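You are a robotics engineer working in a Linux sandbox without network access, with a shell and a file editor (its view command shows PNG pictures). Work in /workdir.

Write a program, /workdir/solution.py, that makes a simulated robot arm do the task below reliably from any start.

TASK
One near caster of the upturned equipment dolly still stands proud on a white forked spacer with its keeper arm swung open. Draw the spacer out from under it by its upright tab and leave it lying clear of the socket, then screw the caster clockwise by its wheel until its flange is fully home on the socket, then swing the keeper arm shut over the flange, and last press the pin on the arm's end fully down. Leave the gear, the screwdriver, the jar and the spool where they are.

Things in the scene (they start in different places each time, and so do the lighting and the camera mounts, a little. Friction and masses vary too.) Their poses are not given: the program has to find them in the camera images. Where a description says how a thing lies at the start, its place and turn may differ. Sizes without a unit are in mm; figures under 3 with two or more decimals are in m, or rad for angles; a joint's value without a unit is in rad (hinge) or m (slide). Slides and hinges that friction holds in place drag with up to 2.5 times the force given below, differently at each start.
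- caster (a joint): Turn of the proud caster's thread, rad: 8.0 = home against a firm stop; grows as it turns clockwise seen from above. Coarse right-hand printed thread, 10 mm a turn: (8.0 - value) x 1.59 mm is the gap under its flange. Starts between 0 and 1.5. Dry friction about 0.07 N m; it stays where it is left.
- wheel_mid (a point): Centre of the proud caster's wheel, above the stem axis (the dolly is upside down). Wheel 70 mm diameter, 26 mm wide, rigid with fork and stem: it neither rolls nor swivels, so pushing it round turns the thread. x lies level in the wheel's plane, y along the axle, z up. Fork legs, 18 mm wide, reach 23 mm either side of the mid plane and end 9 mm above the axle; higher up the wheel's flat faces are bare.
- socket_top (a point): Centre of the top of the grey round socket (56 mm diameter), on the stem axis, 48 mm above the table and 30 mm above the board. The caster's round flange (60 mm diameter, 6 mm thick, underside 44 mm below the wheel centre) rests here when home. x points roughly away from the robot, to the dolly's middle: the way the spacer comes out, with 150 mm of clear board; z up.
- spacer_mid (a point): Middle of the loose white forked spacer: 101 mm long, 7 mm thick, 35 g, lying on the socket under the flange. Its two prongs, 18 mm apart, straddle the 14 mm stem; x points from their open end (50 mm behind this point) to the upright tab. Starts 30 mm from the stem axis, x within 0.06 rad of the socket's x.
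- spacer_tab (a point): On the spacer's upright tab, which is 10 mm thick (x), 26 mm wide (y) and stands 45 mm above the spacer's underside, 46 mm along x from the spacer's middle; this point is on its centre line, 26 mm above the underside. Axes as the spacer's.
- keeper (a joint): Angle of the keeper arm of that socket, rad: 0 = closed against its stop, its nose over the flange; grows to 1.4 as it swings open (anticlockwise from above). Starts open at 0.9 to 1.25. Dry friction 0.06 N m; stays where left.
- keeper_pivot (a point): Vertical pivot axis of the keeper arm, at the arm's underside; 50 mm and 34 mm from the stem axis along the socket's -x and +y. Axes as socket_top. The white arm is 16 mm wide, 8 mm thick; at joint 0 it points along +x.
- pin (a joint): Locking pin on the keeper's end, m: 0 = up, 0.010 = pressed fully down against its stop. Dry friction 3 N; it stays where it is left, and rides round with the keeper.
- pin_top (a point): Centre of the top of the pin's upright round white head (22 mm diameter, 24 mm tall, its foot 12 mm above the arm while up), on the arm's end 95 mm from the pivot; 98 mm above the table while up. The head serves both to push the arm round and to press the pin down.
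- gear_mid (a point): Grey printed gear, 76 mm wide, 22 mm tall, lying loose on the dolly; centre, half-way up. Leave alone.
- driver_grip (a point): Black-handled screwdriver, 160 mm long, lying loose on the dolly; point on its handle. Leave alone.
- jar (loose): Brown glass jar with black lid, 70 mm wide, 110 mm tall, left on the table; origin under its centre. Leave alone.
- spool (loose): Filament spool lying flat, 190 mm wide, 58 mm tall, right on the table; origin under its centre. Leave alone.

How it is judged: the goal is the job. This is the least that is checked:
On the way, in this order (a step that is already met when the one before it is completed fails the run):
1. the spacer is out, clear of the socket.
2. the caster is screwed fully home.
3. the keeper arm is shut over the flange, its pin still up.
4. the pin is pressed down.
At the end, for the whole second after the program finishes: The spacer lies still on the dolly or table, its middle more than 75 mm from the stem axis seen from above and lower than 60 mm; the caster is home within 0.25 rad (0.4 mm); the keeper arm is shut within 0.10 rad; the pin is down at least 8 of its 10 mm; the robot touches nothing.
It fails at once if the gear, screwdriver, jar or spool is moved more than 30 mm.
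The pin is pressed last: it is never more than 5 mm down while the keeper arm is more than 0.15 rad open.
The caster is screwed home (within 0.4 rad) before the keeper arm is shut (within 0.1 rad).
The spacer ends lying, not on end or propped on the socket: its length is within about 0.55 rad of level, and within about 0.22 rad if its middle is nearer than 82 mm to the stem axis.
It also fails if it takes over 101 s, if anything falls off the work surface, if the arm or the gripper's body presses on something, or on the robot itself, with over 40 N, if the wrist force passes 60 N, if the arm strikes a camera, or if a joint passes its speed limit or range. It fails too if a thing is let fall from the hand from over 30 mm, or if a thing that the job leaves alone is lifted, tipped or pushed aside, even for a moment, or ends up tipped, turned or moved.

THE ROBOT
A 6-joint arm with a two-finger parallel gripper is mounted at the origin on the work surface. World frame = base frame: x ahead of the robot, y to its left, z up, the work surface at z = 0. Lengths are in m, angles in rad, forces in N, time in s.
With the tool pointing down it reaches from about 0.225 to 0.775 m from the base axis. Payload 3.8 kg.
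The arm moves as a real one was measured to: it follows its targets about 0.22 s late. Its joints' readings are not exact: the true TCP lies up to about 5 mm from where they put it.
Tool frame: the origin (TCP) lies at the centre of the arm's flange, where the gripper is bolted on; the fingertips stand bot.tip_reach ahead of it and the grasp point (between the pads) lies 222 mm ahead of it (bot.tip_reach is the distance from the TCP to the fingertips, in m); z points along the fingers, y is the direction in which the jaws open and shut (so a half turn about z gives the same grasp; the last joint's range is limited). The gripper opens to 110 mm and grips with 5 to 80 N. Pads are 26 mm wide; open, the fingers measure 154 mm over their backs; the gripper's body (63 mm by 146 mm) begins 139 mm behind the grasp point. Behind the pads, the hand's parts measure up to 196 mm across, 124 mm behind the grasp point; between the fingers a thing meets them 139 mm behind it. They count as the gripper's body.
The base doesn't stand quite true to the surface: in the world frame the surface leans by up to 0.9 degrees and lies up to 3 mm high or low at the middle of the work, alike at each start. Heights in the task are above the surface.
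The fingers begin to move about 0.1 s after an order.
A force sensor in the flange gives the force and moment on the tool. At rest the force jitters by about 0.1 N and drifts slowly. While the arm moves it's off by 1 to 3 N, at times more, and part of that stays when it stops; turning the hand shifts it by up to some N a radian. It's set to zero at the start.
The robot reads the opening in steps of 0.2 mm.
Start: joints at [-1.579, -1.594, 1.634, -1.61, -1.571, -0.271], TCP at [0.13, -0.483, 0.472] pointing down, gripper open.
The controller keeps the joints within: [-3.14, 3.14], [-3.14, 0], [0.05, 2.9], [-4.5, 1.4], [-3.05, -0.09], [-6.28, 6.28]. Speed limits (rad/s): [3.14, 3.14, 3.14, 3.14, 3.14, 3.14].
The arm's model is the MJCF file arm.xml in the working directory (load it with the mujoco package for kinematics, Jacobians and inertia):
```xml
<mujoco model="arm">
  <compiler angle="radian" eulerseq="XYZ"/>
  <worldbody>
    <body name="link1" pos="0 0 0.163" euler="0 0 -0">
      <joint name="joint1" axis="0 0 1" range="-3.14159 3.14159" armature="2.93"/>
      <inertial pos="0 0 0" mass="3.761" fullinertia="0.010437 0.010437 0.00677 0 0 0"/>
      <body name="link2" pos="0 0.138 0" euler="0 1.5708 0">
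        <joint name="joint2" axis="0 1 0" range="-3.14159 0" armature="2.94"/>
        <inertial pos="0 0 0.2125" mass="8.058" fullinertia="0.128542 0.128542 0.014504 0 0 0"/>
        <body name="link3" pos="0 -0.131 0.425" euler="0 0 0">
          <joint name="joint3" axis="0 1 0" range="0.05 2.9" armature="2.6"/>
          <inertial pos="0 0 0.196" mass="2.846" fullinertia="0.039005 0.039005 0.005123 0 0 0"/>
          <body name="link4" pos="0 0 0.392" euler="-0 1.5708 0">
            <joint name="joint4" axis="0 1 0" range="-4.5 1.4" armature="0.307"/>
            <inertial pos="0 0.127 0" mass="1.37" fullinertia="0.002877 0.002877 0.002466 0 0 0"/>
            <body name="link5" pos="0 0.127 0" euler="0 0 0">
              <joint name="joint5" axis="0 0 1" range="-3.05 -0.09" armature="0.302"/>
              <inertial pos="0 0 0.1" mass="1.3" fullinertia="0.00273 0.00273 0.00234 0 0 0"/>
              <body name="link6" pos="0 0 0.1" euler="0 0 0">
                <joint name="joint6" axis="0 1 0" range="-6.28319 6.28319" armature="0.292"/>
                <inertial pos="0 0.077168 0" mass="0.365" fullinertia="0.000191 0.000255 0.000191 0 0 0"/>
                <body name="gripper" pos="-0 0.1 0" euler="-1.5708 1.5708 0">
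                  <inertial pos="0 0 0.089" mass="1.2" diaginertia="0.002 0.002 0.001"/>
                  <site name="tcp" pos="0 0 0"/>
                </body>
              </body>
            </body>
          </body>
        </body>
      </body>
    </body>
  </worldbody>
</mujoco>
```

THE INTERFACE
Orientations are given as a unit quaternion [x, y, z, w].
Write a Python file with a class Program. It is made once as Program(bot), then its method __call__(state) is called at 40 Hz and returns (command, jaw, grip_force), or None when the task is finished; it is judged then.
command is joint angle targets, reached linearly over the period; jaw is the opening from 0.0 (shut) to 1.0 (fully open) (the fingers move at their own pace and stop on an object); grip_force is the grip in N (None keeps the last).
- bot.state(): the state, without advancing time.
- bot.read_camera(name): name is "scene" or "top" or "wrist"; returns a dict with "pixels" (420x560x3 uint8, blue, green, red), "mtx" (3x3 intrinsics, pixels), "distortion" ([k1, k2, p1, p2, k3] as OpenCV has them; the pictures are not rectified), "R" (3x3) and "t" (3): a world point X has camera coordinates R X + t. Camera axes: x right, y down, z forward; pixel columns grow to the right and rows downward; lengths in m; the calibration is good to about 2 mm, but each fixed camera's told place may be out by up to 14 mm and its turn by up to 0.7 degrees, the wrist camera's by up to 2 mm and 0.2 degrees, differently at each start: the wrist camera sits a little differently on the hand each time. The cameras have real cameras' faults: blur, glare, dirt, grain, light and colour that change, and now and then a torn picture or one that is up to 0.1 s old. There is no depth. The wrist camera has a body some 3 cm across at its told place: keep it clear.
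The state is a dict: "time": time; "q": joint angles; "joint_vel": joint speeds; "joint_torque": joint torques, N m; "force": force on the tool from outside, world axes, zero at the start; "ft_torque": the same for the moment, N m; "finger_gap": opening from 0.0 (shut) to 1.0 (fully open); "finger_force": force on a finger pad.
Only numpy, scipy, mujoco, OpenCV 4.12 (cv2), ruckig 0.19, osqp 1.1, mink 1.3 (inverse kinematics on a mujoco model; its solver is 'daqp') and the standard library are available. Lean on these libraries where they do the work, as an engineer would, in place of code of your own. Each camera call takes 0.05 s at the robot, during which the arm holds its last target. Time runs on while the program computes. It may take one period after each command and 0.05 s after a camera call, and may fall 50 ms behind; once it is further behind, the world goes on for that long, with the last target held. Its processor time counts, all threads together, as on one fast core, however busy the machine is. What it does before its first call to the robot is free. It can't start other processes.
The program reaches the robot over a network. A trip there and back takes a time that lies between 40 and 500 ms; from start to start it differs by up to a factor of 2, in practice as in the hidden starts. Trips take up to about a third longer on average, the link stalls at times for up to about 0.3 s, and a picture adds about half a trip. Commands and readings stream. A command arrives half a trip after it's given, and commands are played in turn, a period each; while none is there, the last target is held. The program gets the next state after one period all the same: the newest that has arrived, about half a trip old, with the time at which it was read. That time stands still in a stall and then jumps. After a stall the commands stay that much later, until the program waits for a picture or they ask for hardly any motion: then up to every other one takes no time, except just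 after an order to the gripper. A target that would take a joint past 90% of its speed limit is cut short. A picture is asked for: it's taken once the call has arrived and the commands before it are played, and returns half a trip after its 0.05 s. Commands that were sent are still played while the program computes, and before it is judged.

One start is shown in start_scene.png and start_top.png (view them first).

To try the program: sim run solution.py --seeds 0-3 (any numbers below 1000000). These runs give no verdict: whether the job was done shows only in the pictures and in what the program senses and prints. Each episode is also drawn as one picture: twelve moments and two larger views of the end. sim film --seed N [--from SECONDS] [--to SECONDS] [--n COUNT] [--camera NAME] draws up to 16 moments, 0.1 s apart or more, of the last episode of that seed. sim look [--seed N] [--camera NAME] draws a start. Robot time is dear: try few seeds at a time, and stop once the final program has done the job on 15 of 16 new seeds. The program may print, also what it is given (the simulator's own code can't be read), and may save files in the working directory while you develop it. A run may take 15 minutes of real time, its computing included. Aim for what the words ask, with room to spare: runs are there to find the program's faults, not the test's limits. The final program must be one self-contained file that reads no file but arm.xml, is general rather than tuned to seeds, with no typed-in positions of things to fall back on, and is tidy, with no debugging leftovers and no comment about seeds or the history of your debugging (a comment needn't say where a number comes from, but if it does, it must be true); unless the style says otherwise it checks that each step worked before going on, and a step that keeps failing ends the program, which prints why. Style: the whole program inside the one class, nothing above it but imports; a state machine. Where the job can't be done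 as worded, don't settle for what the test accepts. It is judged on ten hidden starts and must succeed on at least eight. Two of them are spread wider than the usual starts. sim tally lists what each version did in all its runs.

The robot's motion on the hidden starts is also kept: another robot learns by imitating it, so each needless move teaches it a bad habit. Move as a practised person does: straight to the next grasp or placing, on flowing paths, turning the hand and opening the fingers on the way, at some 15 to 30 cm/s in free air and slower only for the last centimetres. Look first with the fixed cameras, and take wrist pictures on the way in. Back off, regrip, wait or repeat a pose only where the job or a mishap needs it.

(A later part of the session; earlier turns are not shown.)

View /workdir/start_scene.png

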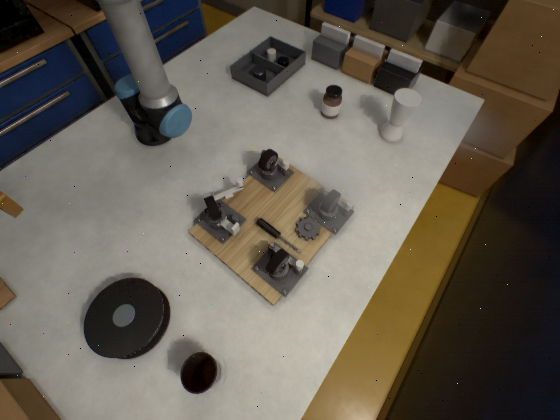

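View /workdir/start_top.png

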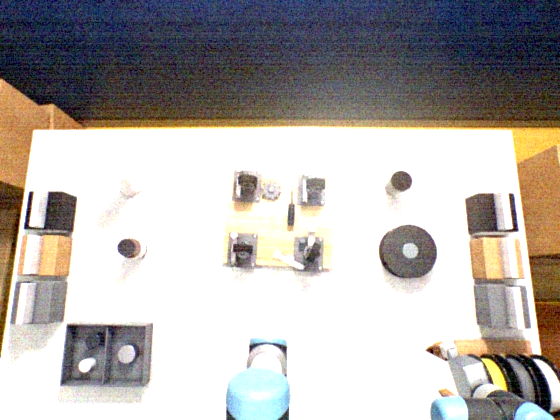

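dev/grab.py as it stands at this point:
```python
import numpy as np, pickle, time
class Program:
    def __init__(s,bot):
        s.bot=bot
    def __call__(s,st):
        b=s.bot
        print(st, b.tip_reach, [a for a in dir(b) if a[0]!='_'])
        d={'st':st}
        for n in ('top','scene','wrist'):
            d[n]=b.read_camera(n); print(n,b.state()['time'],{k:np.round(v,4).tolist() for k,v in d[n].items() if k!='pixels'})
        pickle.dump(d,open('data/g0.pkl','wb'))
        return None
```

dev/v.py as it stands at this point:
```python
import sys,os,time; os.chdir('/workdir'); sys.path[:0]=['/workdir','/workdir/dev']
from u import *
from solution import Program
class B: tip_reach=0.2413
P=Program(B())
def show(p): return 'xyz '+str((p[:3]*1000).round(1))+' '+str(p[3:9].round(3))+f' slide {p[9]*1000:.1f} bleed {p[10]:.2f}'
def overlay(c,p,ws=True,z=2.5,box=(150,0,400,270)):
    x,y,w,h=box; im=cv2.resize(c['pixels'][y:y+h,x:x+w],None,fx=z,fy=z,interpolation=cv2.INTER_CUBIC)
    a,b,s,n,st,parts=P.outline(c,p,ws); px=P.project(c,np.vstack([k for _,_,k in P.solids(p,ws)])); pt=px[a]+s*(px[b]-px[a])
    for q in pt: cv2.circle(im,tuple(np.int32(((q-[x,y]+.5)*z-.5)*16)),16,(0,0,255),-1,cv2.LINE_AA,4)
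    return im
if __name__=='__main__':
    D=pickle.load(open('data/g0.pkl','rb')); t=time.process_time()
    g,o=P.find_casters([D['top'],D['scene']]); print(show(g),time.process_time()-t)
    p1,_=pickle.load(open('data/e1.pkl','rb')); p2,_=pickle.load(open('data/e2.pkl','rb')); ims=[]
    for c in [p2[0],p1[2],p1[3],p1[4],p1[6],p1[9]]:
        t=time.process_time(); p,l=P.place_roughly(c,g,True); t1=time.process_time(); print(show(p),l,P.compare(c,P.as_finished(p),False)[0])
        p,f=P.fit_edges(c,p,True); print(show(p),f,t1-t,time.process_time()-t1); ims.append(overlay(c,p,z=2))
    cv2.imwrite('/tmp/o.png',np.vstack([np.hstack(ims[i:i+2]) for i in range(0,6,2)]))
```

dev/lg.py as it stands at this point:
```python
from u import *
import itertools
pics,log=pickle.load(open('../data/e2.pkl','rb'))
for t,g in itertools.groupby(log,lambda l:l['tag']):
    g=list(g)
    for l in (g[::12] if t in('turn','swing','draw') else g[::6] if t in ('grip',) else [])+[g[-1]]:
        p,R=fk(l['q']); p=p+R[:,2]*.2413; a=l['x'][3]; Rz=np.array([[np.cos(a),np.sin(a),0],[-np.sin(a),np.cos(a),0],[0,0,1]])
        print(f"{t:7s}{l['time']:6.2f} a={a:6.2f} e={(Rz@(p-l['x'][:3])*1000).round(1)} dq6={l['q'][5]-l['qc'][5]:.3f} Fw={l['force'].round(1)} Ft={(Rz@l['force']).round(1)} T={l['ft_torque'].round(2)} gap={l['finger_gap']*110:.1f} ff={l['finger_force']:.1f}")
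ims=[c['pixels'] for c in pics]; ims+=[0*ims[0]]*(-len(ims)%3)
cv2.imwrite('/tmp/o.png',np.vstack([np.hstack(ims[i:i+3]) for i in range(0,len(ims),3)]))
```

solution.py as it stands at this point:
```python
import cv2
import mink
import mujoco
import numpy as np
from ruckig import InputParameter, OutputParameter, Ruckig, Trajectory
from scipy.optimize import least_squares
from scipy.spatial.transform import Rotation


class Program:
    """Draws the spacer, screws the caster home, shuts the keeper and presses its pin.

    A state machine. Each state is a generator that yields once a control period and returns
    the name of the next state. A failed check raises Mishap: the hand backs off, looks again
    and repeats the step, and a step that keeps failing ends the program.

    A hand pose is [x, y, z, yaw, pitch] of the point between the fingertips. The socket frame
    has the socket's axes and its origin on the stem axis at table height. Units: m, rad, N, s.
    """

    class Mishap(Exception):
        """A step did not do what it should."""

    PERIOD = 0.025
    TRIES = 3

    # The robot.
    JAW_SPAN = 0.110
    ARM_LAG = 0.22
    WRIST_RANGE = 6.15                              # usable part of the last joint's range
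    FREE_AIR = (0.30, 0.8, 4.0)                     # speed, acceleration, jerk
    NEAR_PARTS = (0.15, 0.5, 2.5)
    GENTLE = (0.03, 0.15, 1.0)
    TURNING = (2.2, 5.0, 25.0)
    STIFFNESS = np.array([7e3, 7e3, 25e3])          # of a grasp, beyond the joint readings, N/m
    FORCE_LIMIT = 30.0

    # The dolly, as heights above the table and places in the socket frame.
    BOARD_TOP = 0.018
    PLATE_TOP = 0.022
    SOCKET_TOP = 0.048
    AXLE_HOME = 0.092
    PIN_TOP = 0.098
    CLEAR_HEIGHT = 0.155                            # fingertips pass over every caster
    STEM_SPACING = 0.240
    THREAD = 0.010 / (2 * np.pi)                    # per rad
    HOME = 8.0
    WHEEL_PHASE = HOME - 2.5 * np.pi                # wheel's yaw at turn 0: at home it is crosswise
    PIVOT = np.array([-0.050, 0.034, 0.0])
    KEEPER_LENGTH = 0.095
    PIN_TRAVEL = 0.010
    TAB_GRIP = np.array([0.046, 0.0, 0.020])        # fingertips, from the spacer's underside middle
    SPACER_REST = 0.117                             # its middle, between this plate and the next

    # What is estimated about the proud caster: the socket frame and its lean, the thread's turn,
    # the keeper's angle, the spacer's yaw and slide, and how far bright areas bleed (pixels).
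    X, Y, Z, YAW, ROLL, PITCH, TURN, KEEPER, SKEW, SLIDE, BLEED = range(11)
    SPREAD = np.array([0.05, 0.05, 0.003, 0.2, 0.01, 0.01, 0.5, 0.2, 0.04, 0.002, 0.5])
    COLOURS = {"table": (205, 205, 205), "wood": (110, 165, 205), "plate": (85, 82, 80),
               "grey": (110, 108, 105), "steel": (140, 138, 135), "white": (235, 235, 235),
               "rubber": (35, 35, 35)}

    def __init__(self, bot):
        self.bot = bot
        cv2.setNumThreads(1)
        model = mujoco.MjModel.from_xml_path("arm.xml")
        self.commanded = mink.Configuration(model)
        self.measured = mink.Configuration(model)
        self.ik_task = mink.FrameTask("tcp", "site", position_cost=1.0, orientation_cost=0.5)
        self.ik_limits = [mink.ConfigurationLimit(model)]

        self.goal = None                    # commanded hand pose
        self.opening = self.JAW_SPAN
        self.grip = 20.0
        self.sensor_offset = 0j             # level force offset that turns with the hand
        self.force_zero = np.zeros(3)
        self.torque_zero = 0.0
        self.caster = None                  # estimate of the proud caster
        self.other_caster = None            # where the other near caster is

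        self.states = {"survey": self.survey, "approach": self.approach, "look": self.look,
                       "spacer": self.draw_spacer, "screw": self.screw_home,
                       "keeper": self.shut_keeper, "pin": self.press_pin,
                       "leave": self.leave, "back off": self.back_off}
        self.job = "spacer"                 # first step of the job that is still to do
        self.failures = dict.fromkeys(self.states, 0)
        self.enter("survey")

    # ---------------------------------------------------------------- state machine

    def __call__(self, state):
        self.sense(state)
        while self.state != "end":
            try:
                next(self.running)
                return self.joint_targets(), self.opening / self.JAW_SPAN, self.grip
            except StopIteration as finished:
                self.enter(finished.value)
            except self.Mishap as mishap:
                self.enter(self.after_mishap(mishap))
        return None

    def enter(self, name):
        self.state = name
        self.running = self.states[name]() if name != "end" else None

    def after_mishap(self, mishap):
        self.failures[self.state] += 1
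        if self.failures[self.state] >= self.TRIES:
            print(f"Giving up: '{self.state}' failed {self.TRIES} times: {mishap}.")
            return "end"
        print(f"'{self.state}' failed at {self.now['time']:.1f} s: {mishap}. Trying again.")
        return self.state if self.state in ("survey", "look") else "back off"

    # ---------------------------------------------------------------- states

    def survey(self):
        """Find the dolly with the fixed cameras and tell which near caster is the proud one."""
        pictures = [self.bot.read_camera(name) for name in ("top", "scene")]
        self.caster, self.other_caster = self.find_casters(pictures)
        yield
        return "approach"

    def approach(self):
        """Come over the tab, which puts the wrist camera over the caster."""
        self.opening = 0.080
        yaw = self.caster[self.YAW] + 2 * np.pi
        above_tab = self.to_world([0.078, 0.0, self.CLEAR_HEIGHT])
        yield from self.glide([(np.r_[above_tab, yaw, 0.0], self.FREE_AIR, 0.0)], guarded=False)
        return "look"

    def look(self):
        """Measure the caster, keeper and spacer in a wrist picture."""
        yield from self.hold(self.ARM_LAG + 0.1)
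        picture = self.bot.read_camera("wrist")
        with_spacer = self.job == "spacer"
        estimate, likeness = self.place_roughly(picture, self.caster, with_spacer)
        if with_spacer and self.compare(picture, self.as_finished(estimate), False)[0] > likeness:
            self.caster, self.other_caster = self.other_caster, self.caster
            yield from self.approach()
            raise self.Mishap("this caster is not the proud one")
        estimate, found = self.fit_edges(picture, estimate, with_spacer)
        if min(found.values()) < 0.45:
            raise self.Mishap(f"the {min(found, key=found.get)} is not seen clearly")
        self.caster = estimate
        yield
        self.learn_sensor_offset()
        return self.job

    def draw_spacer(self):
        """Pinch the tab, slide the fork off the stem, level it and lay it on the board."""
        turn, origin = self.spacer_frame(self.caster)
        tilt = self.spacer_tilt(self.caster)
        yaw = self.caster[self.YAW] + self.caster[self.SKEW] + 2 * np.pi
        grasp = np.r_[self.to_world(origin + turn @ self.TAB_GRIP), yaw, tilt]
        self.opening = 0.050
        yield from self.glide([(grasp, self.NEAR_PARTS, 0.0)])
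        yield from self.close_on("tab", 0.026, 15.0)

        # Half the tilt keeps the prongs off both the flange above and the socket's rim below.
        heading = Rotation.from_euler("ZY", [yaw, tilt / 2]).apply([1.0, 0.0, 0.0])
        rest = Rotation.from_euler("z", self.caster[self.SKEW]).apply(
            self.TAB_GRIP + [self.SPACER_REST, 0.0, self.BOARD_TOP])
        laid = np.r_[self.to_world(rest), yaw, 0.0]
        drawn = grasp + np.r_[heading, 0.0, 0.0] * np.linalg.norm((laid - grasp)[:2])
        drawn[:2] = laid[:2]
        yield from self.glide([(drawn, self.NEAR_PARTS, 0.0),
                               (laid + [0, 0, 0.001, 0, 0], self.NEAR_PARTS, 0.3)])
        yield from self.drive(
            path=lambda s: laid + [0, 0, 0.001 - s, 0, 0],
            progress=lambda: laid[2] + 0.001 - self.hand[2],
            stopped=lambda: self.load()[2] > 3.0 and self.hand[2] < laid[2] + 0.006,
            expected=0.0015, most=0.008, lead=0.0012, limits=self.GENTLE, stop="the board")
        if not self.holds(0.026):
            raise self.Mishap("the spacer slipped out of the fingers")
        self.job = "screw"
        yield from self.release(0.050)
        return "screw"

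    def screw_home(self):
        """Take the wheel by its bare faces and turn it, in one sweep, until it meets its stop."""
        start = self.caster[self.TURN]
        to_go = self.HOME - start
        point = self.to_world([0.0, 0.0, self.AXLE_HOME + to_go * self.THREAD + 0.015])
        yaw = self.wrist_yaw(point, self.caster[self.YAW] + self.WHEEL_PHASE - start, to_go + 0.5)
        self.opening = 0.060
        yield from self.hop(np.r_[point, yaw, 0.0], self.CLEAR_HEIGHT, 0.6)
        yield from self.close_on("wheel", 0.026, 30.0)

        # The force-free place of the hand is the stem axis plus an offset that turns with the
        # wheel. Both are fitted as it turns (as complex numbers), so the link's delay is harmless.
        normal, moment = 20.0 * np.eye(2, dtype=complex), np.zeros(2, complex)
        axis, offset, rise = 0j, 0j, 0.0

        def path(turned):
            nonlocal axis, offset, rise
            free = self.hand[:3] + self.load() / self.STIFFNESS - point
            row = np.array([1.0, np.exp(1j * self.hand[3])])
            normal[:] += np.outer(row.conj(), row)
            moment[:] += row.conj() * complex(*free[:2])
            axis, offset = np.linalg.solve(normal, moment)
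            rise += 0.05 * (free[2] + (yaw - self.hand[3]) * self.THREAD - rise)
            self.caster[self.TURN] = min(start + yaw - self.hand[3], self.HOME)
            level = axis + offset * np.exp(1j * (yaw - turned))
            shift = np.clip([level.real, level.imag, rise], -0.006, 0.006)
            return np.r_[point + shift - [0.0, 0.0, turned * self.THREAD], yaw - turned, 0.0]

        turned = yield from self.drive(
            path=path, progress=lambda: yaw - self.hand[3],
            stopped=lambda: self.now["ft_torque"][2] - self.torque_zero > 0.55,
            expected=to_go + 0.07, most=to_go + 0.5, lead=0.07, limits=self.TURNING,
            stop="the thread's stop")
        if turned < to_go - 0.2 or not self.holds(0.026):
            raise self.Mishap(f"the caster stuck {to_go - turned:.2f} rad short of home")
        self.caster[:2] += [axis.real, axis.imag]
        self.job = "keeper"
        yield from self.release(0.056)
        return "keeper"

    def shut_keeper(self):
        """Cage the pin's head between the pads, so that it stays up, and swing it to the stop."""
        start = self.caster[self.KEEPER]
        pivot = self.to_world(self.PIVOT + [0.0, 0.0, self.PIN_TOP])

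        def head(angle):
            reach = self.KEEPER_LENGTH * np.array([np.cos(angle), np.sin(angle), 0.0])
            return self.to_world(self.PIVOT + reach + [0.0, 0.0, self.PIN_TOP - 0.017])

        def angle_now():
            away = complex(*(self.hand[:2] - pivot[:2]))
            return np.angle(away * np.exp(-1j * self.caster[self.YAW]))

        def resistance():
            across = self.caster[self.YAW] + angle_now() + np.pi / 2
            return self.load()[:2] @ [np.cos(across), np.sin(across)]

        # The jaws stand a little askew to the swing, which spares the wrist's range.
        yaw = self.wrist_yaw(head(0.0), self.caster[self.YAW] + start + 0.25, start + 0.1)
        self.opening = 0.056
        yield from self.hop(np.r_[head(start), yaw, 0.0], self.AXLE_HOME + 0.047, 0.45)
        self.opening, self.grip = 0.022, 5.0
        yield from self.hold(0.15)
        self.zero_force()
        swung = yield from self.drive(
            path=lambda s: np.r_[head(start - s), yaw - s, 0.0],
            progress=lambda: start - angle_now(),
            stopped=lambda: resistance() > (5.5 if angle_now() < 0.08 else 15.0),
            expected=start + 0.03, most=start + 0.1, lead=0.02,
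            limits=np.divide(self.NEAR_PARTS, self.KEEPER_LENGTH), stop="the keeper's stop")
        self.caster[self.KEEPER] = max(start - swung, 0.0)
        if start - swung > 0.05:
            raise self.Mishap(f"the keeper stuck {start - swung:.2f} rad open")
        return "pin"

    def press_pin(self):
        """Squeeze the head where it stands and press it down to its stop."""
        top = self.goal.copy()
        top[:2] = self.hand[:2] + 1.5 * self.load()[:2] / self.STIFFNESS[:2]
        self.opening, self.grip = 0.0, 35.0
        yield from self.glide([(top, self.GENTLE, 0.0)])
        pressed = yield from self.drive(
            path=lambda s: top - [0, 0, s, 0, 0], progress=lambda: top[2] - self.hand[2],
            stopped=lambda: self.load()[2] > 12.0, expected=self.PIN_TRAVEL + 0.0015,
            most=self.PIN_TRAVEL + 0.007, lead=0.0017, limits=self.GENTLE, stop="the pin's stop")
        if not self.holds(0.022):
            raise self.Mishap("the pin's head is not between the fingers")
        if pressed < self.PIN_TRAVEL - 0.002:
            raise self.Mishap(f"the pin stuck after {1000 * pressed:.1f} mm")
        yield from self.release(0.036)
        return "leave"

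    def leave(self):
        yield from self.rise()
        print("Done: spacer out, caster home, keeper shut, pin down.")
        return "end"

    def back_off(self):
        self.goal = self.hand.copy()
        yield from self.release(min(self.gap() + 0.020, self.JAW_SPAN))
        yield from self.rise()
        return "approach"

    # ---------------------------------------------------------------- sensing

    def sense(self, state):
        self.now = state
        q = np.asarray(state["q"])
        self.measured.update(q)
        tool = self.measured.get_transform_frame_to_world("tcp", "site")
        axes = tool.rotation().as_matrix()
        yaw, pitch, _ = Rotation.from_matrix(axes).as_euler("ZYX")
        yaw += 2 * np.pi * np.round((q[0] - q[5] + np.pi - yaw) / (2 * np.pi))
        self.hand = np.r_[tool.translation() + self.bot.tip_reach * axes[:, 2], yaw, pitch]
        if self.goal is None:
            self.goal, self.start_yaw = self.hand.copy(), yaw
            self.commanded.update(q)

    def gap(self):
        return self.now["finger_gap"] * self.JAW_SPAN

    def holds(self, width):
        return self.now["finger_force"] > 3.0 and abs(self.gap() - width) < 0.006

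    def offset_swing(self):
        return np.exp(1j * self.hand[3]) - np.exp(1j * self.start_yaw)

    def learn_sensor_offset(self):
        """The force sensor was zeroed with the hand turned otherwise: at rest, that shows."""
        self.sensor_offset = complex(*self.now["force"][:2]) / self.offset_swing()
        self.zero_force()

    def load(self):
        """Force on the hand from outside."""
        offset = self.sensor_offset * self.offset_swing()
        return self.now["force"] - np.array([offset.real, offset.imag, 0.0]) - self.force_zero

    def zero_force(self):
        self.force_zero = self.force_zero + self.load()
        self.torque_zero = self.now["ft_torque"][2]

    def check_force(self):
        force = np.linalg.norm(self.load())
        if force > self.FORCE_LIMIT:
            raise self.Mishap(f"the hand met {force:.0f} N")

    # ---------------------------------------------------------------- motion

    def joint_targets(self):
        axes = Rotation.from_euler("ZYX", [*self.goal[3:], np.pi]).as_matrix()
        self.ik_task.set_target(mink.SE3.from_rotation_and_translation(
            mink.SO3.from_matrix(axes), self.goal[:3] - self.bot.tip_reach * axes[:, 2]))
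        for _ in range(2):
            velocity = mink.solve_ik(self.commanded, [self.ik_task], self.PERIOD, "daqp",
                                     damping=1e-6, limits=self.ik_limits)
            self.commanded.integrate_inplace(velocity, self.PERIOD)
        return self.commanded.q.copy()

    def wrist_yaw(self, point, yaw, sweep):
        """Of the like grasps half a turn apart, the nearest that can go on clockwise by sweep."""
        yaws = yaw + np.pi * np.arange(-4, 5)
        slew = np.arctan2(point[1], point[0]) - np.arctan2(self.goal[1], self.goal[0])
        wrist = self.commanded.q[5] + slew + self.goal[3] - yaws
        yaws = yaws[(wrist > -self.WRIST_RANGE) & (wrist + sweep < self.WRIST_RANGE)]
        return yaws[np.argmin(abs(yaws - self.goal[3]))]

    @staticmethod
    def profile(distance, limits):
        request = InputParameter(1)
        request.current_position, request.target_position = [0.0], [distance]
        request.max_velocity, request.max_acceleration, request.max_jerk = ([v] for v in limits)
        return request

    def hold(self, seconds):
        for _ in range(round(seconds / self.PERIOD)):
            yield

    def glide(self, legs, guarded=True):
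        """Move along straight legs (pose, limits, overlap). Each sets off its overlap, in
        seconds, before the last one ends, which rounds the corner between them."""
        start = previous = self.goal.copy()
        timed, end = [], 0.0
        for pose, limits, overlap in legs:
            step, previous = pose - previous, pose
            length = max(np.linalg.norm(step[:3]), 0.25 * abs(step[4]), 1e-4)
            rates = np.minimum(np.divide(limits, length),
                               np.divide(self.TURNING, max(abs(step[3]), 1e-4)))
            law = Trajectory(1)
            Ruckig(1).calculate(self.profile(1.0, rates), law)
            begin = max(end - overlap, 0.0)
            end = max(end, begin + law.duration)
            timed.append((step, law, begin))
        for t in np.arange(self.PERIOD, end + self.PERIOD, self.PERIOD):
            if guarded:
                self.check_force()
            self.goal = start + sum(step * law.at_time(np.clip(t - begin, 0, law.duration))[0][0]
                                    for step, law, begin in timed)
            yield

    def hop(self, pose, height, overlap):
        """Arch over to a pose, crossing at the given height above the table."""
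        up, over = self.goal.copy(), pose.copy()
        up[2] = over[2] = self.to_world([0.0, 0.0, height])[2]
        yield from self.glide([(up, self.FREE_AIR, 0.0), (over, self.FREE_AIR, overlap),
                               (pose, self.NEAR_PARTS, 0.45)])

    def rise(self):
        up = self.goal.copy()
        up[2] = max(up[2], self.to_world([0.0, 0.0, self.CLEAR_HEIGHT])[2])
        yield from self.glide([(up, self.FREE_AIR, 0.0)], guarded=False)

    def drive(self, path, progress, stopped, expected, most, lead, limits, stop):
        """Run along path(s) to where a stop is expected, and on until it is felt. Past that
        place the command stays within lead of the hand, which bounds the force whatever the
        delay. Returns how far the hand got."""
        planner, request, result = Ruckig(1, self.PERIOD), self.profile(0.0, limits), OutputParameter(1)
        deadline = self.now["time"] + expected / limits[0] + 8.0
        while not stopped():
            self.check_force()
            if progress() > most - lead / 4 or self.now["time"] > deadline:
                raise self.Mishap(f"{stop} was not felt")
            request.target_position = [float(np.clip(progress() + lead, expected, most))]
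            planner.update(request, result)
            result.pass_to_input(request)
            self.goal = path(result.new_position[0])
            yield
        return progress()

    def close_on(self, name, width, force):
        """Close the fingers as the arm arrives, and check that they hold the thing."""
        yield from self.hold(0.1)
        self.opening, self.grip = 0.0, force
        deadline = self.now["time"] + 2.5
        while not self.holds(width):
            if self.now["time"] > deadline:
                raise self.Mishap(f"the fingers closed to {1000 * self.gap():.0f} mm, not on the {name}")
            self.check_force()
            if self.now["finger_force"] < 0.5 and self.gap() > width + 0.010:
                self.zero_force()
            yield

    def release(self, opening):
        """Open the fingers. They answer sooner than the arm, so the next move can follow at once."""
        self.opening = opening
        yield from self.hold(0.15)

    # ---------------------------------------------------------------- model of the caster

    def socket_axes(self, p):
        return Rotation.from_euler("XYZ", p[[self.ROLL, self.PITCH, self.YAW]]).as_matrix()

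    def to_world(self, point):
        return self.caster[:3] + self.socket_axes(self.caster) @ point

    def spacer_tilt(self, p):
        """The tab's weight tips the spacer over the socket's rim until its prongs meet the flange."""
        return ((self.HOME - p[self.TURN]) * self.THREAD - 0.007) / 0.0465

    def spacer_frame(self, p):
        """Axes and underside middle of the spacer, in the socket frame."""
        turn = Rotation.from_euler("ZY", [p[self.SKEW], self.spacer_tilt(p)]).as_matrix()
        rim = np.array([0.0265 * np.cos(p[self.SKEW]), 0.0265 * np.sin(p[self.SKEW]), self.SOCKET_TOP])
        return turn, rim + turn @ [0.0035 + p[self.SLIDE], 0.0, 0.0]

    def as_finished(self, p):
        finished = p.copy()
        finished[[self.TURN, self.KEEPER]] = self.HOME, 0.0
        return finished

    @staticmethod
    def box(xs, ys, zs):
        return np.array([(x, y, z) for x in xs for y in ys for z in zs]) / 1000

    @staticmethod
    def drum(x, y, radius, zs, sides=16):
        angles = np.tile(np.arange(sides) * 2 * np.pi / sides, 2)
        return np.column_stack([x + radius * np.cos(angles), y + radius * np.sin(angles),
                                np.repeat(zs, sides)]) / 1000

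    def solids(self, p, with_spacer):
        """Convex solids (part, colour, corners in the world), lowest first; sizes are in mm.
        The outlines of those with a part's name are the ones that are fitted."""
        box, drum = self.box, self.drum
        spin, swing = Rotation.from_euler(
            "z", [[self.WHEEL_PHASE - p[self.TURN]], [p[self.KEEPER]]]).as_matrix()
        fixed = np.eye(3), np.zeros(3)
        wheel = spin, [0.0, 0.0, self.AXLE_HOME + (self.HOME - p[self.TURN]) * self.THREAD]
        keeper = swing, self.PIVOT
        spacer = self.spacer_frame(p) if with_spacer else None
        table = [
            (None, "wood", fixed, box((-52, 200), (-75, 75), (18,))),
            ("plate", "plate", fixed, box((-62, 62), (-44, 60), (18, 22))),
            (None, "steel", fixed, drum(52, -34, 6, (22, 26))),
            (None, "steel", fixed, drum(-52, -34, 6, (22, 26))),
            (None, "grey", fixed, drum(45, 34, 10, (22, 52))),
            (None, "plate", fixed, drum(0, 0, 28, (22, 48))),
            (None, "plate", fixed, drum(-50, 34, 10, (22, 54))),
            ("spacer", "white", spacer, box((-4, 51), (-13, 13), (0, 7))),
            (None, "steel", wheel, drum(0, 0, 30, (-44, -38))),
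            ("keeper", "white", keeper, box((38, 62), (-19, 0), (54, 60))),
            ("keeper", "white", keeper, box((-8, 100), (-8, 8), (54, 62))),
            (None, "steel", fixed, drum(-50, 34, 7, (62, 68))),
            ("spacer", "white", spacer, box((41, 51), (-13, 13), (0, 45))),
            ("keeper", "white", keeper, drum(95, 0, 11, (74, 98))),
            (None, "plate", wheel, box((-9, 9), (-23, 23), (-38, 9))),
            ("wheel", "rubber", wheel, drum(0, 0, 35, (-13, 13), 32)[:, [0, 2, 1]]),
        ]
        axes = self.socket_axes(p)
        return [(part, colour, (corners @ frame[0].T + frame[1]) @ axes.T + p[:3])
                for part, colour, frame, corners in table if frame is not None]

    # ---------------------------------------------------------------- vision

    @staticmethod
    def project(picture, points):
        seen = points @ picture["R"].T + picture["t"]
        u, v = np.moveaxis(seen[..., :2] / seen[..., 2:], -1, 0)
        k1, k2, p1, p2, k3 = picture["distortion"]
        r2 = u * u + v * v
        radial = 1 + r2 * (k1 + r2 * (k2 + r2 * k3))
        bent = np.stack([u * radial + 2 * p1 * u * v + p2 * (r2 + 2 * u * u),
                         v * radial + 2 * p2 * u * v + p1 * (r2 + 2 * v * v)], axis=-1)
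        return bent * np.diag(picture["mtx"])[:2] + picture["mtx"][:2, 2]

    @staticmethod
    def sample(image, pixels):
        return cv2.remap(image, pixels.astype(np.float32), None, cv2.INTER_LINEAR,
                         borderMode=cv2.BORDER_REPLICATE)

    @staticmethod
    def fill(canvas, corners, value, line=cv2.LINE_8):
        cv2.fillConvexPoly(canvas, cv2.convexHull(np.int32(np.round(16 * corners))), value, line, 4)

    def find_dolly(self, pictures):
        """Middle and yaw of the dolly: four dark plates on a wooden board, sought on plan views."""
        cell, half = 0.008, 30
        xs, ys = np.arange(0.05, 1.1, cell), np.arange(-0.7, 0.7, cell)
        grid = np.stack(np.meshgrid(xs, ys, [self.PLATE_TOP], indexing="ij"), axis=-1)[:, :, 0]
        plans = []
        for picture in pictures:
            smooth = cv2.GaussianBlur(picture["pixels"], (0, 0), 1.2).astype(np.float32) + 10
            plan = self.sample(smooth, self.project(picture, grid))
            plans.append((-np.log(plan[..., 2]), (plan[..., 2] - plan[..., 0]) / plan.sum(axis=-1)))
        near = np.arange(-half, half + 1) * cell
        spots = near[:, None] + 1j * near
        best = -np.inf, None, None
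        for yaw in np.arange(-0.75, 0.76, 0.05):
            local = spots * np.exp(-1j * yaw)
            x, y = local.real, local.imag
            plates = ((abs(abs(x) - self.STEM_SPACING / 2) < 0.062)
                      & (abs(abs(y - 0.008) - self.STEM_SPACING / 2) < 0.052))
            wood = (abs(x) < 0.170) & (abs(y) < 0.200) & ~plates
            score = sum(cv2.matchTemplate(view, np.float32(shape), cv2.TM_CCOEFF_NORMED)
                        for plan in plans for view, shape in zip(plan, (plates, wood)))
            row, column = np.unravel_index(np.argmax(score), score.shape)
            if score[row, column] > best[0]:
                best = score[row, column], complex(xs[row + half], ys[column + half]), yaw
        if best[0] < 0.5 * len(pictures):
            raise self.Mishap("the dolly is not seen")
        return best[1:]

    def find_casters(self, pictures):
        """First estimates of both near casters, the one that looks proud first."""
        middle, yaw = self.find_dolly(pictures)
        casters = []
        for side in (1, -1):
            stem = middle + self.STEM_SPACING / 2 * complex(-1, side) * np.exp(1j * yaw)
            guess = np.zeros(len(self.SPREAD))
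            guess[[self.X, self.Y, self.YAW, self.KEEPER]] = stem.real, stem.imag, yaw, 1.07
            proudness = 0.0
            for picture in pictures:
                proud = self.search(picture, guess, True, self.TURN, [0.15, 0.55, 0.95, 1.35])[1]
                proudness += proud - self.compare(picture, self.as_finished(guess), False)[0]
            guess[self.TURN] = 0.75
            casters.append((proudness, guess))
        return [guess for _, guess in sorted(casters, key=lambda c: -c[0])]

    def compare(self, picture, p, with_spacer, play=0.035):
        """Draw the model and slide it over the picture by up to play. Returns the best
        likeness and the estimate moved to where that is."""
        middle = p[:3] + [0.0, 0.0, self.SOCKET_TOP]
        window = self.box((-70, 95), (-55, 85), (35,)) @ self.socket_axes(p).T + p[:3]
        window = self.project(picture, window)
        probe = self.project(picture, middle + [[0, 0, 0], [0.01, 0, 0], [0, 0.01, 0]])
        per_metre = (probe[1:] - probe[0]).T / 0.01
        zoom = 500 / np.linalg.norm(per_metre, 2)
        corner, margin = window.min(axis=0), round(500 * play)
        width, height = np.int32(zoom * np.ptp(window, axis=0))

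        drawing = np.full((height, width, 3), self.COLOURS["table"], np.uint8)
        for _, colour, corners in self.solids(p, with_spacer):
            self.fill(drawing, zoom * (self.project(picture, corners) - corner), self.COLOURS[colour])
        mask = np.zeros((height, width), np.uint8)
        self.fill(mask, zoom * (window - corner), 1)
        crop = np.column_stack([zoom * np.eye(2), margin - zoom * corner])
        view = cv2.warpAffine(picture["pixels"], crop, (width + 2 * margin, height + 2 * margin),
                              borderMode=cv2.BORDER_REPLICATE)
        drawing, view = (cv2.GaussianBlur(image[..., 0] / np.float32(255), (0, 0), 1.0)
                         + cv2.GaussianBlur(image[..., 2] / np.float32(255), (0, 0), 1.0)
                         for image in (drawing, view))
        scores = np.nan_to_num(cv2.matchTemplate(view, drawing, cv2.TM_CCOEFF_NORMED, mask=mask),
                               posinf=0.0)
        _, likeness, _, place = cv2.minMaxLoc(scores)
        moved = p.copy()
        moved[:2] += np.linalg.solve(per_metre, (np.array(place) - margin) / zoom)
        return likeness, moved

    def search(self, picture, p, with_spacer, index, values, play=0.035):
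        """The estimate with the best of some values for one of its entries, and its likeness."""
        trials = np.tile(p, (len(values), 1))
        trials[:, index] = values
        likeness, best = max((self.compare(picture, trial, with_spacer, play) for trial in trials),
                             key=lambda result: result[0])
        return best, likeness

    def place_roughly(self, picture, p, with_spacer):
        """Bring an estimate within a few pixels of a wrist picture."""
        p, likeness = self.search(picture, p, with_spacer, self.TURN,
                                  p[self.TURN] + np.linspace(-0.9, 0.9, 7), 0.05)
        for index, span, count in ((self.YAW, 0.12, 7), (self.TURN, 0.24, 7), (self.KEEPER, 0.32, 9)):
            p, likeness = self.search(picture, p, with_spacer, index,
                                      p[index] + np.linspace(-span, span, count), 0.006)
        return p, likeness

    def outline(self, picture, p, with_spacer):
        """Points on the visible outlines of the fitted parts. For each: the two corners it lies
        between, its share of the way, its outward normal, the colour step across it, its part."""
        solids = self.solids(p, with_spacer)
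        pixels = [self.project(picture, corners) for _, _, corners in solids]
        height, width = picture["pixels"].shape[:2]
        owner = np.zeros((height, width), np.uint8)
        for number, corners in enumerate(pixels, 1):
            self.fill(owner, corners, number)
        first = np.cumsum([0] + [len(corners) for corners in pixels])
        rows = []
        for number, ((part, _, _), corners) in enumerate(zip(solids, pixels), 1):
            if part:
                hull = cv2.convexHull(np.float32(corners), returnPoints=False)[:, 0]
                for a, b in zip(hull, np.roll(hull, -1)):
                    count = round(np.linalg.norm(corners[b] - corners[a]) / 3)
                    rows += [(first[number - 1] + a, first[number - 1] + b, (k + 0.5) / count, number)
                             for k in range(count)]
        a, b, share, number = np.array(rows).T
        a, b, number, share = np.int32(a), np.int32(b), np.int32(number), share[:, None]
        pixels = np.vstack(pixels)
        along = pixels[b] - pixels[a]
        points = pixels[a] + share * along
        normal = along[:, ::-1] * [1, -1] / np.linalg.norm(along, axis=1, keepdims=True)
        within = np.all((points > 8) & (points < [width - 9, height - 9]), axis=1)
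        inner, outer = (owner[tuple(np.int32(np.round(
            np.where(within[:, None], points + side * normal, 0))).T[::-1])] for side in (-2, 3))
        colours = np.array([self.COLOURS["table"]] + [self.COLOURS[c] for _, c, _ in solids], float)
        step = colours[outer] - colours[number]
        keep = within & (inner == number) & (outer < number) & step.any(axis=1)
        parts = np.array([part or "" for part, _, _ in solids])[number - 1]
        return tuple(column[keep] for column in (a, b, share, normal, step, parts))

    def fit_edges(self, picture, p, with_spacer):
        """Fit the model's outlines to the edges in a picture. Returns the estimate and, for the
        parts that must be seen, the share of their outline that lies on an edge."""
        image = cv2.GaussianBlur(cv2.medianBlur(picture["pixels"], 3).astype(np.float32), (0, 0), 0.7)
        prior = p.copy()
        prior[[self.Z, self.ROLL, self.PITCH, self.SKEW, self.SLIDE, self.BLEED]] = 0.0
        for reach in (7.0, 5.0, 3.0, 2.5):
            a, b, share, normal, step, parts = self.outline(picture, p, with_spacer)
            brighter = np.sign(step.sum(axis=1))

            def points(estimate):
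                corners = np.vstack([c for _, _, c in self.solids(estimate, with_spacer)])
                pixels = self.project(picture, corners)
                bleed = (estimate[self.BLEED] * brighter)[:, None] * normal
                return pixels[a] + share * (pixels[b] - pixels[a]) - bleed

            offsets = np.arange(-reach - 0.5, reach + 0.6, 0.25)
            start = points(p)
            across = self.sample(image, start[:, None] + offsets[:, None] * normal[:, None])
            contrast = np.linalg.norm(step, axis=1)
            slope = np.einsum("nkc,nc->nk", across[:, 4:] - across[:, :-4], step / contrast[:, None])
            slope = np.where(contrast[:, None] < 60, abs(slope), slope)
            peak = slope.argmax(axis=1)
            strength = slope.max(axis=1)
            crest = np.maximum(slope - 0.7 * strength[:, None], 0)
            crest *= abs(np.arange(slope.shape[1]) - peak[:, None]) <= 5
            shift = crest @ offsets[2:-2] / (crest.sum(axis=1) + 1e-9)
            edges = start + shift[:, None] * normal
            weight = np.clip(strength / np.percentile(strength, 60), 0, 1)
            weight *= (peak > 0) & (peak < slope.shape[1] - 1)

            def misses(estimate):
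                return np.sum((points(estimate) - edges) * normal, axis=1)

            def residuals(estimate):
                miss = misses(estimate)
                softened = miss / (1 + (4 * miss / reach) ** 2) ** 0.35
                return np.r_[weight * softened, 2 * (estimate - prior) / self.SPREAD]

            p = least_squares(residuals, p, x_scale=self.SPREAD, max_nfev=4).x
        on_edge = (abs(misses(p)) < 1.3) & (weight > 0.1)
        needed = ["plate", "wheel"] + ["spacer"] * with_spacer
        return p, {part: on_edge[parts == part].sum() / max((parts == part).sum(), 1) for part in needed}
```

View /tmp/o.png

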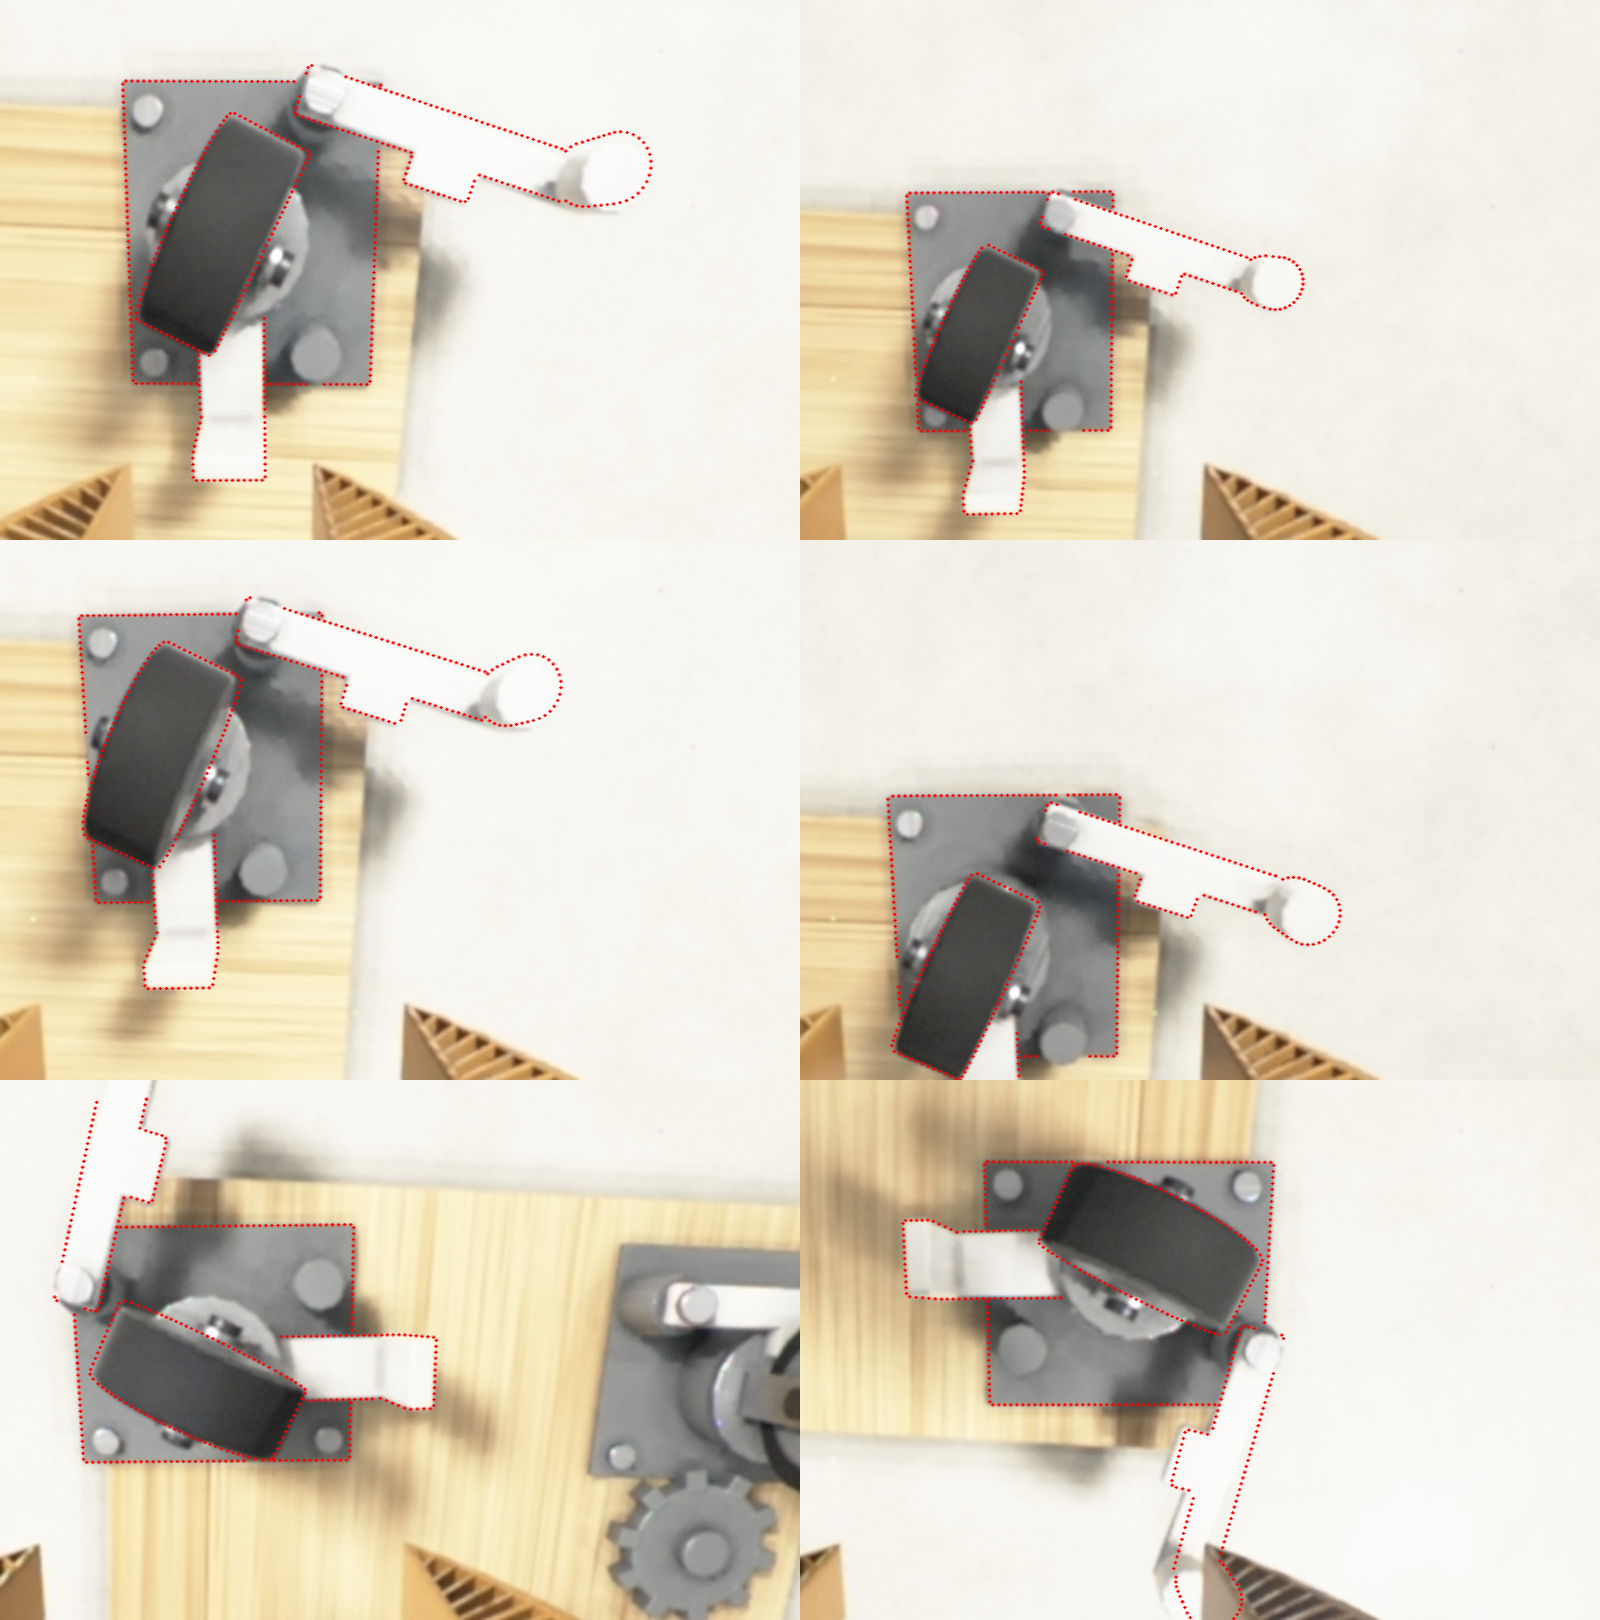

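```bash
cd /workdir; python - <<'E'
s=open('solution.py').read()
s=s.replace('''        for index, span, count in ((self.YAW, 0.12, 7), (self.TURN, 0.24, 7), (self.KEEPER, 0.32, 9)):
            p, likeness = self.search(picture, p, with_spacer, index,
                                      p[index] + np.linspace(-span, span, count), 0.006)
        return p, likeness
''','''        for index, span in ((self.YAW, 0.12), (self.TURN, 0.24)):
            p, likeness = self.search(picture, p, with_spacer, index,
                                      p[index] + np.linspace(-span, span, 7), 0.006)
        p[self.KEEPER] = self.keeper_angle(picture, p)
        return p, likeness

    def keeper_angle(self, picture, p):
        """The angle at which a white bar from the pivot stands out most from both its sides."""
        angles = np.arange(-0.05, 1.45, 0.01)
        along = np.arange(0.012, 0.090, 0.002)
        blue = cv2.GaussianBlur(picture["pixels"][..., 0].astype(np.float32), (0, 0), 1.0)

        def brightness(aside):
            spots = np.exp(1j * angles)[:, None] * (along + 1j * aside)
            local = self.PIVOT + np.stack([spots.real, spots.imag, np.full(spots.shape, 0.062)], axis=-1)
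            return self.sample(blue, self.project(picture, local @ self.socket_axes(p).T + p[:3]))

        bar = np.minimum(brightness(-0.004), brightness(0.004))
        ridge = sum(np.sqrt(np.maximum(bar - brightness(aside), 0)) for aside in (-0.012, 0.012))
        return angles[np.argmax(ridge.sum(axis=1))]
''')
open('solution.py','w').write(s)
E
cat > dev/w.py <<'E'
from v import *
import solution
src=open('solution.py').read()
D=pickle.load(open('data/g0.pkl','rb'));g,o=P.find_casters([D['top'],D['scene']])
p1,_=pickle.load(open('data/e1.pkl','rb')); p2,_=pickle.load(open('data/e2.pkl','rb'))
cs=[p2[0],p1[2],p1[3],p1[4],p1[6],p1[9]]
R=[P.place_roughly(c,g,True)[0] for c in cs]; print([r[7] for r in R])
for r,w in ((35,13),(35,13.5),(35,14),(34.5,13.5),(34.5,14),(35.5,13.5),(34,13)):
    ns={}; exec(src.replace('35, (-13, 13), 32',f'{r}, (-{w}, {w}), 32'),ns); Q=ns['Program'](B())
    o=[Q.fit_edges(c,p,True) for c,p in zip(cs,R)]
    print(r,w,np.array([f['wheel'] for p,f in o]),np.array([p[2]*1000 for p,f in o]),np.array([p[10] for p,f in o]))
p,f=P.fit_edges(cs[0],R[0],True); c=dict(cs[0]); c['pixels']=np.uint8(np.clip(c['pixels']*1.8,0,255))
cv2.imwrite('/tmp/o.png',overlay(c,p,z=7,box=(200,40,130,150)))
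E
cd dev; OMP_NUM_THREADS=1 python w.py
```

View /tmp/o.png

```text
[np.float64(1.3000000000000003), np.float64(1.2600000000000002), np.float64(1.2500000000000002), np.float64(1.3100000000000003), np.float64(1.2900000000000003), np.float64(1.3000000000000003)]
35 13 [0.5    0.6711 0.56   0.6813 0.5773 0.5825] [1.1352 1.3239 0.8399 1.6831 1.0227 0.7067] [-0.4667 -0.3025 -0.4829 -0.2597 -0.5122 -0.5573]
35 13.5 [0.4904 0.525  0.5    0.5161 0.5306 0.534 ] [1.284  1.2735 0.7588 1.7224 1.0006 0.62  ] [-0.5398 -0.3178 -0.4753 -0.3448 -0.5006 -0.568 ]
35 14 [0.5283 0.4938 0.5    0.4624 0.4444 0.5143] [1.1556 1.3103 0.7487 1.7769 0.9954 0.5572] [-0.4944 -0.3335 -0.467  -0.3455 -0.5037 -0.5726]
34.5 13.5 [0.5    0.557  0.6    0.5165 0.5625 0.5446] [1.3619 1.2959 0.7684 1.9882 0.9717 0.508 ] [-0.5236 -0.341  -0.4756 -0.3665 -0.5112 -0.5893]
34.5 14 [0.5472 0.5125 0.5644 0.4725 0.4792 0.5243] [1.2759 1.2886 0.7877 1.9283 0.9688 0.401 ] [-0.4873 -0.355  -0.4707 -0.3728 -0.5168 -0.5987]
35.5 13.5 [0.4811 0.5125 0.5149 0.5    0.4898 0.5146] [1.1731 1.1099 0.6083 1.428  0.9523 0.6448] [-0.5396 -0.2891 -0.4731 -0.3171 -0.4912 -0.5414]
34 13 [0.6923 0.7703 0.7449 0.8182 0.6526 0.7525] [1.4238 1.4124 1.0276 2.4019 1.0507 0.6422] [-0.4485 -0.3212 -0.5018 -0.2927 -0.5413 -0.595 ]
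```

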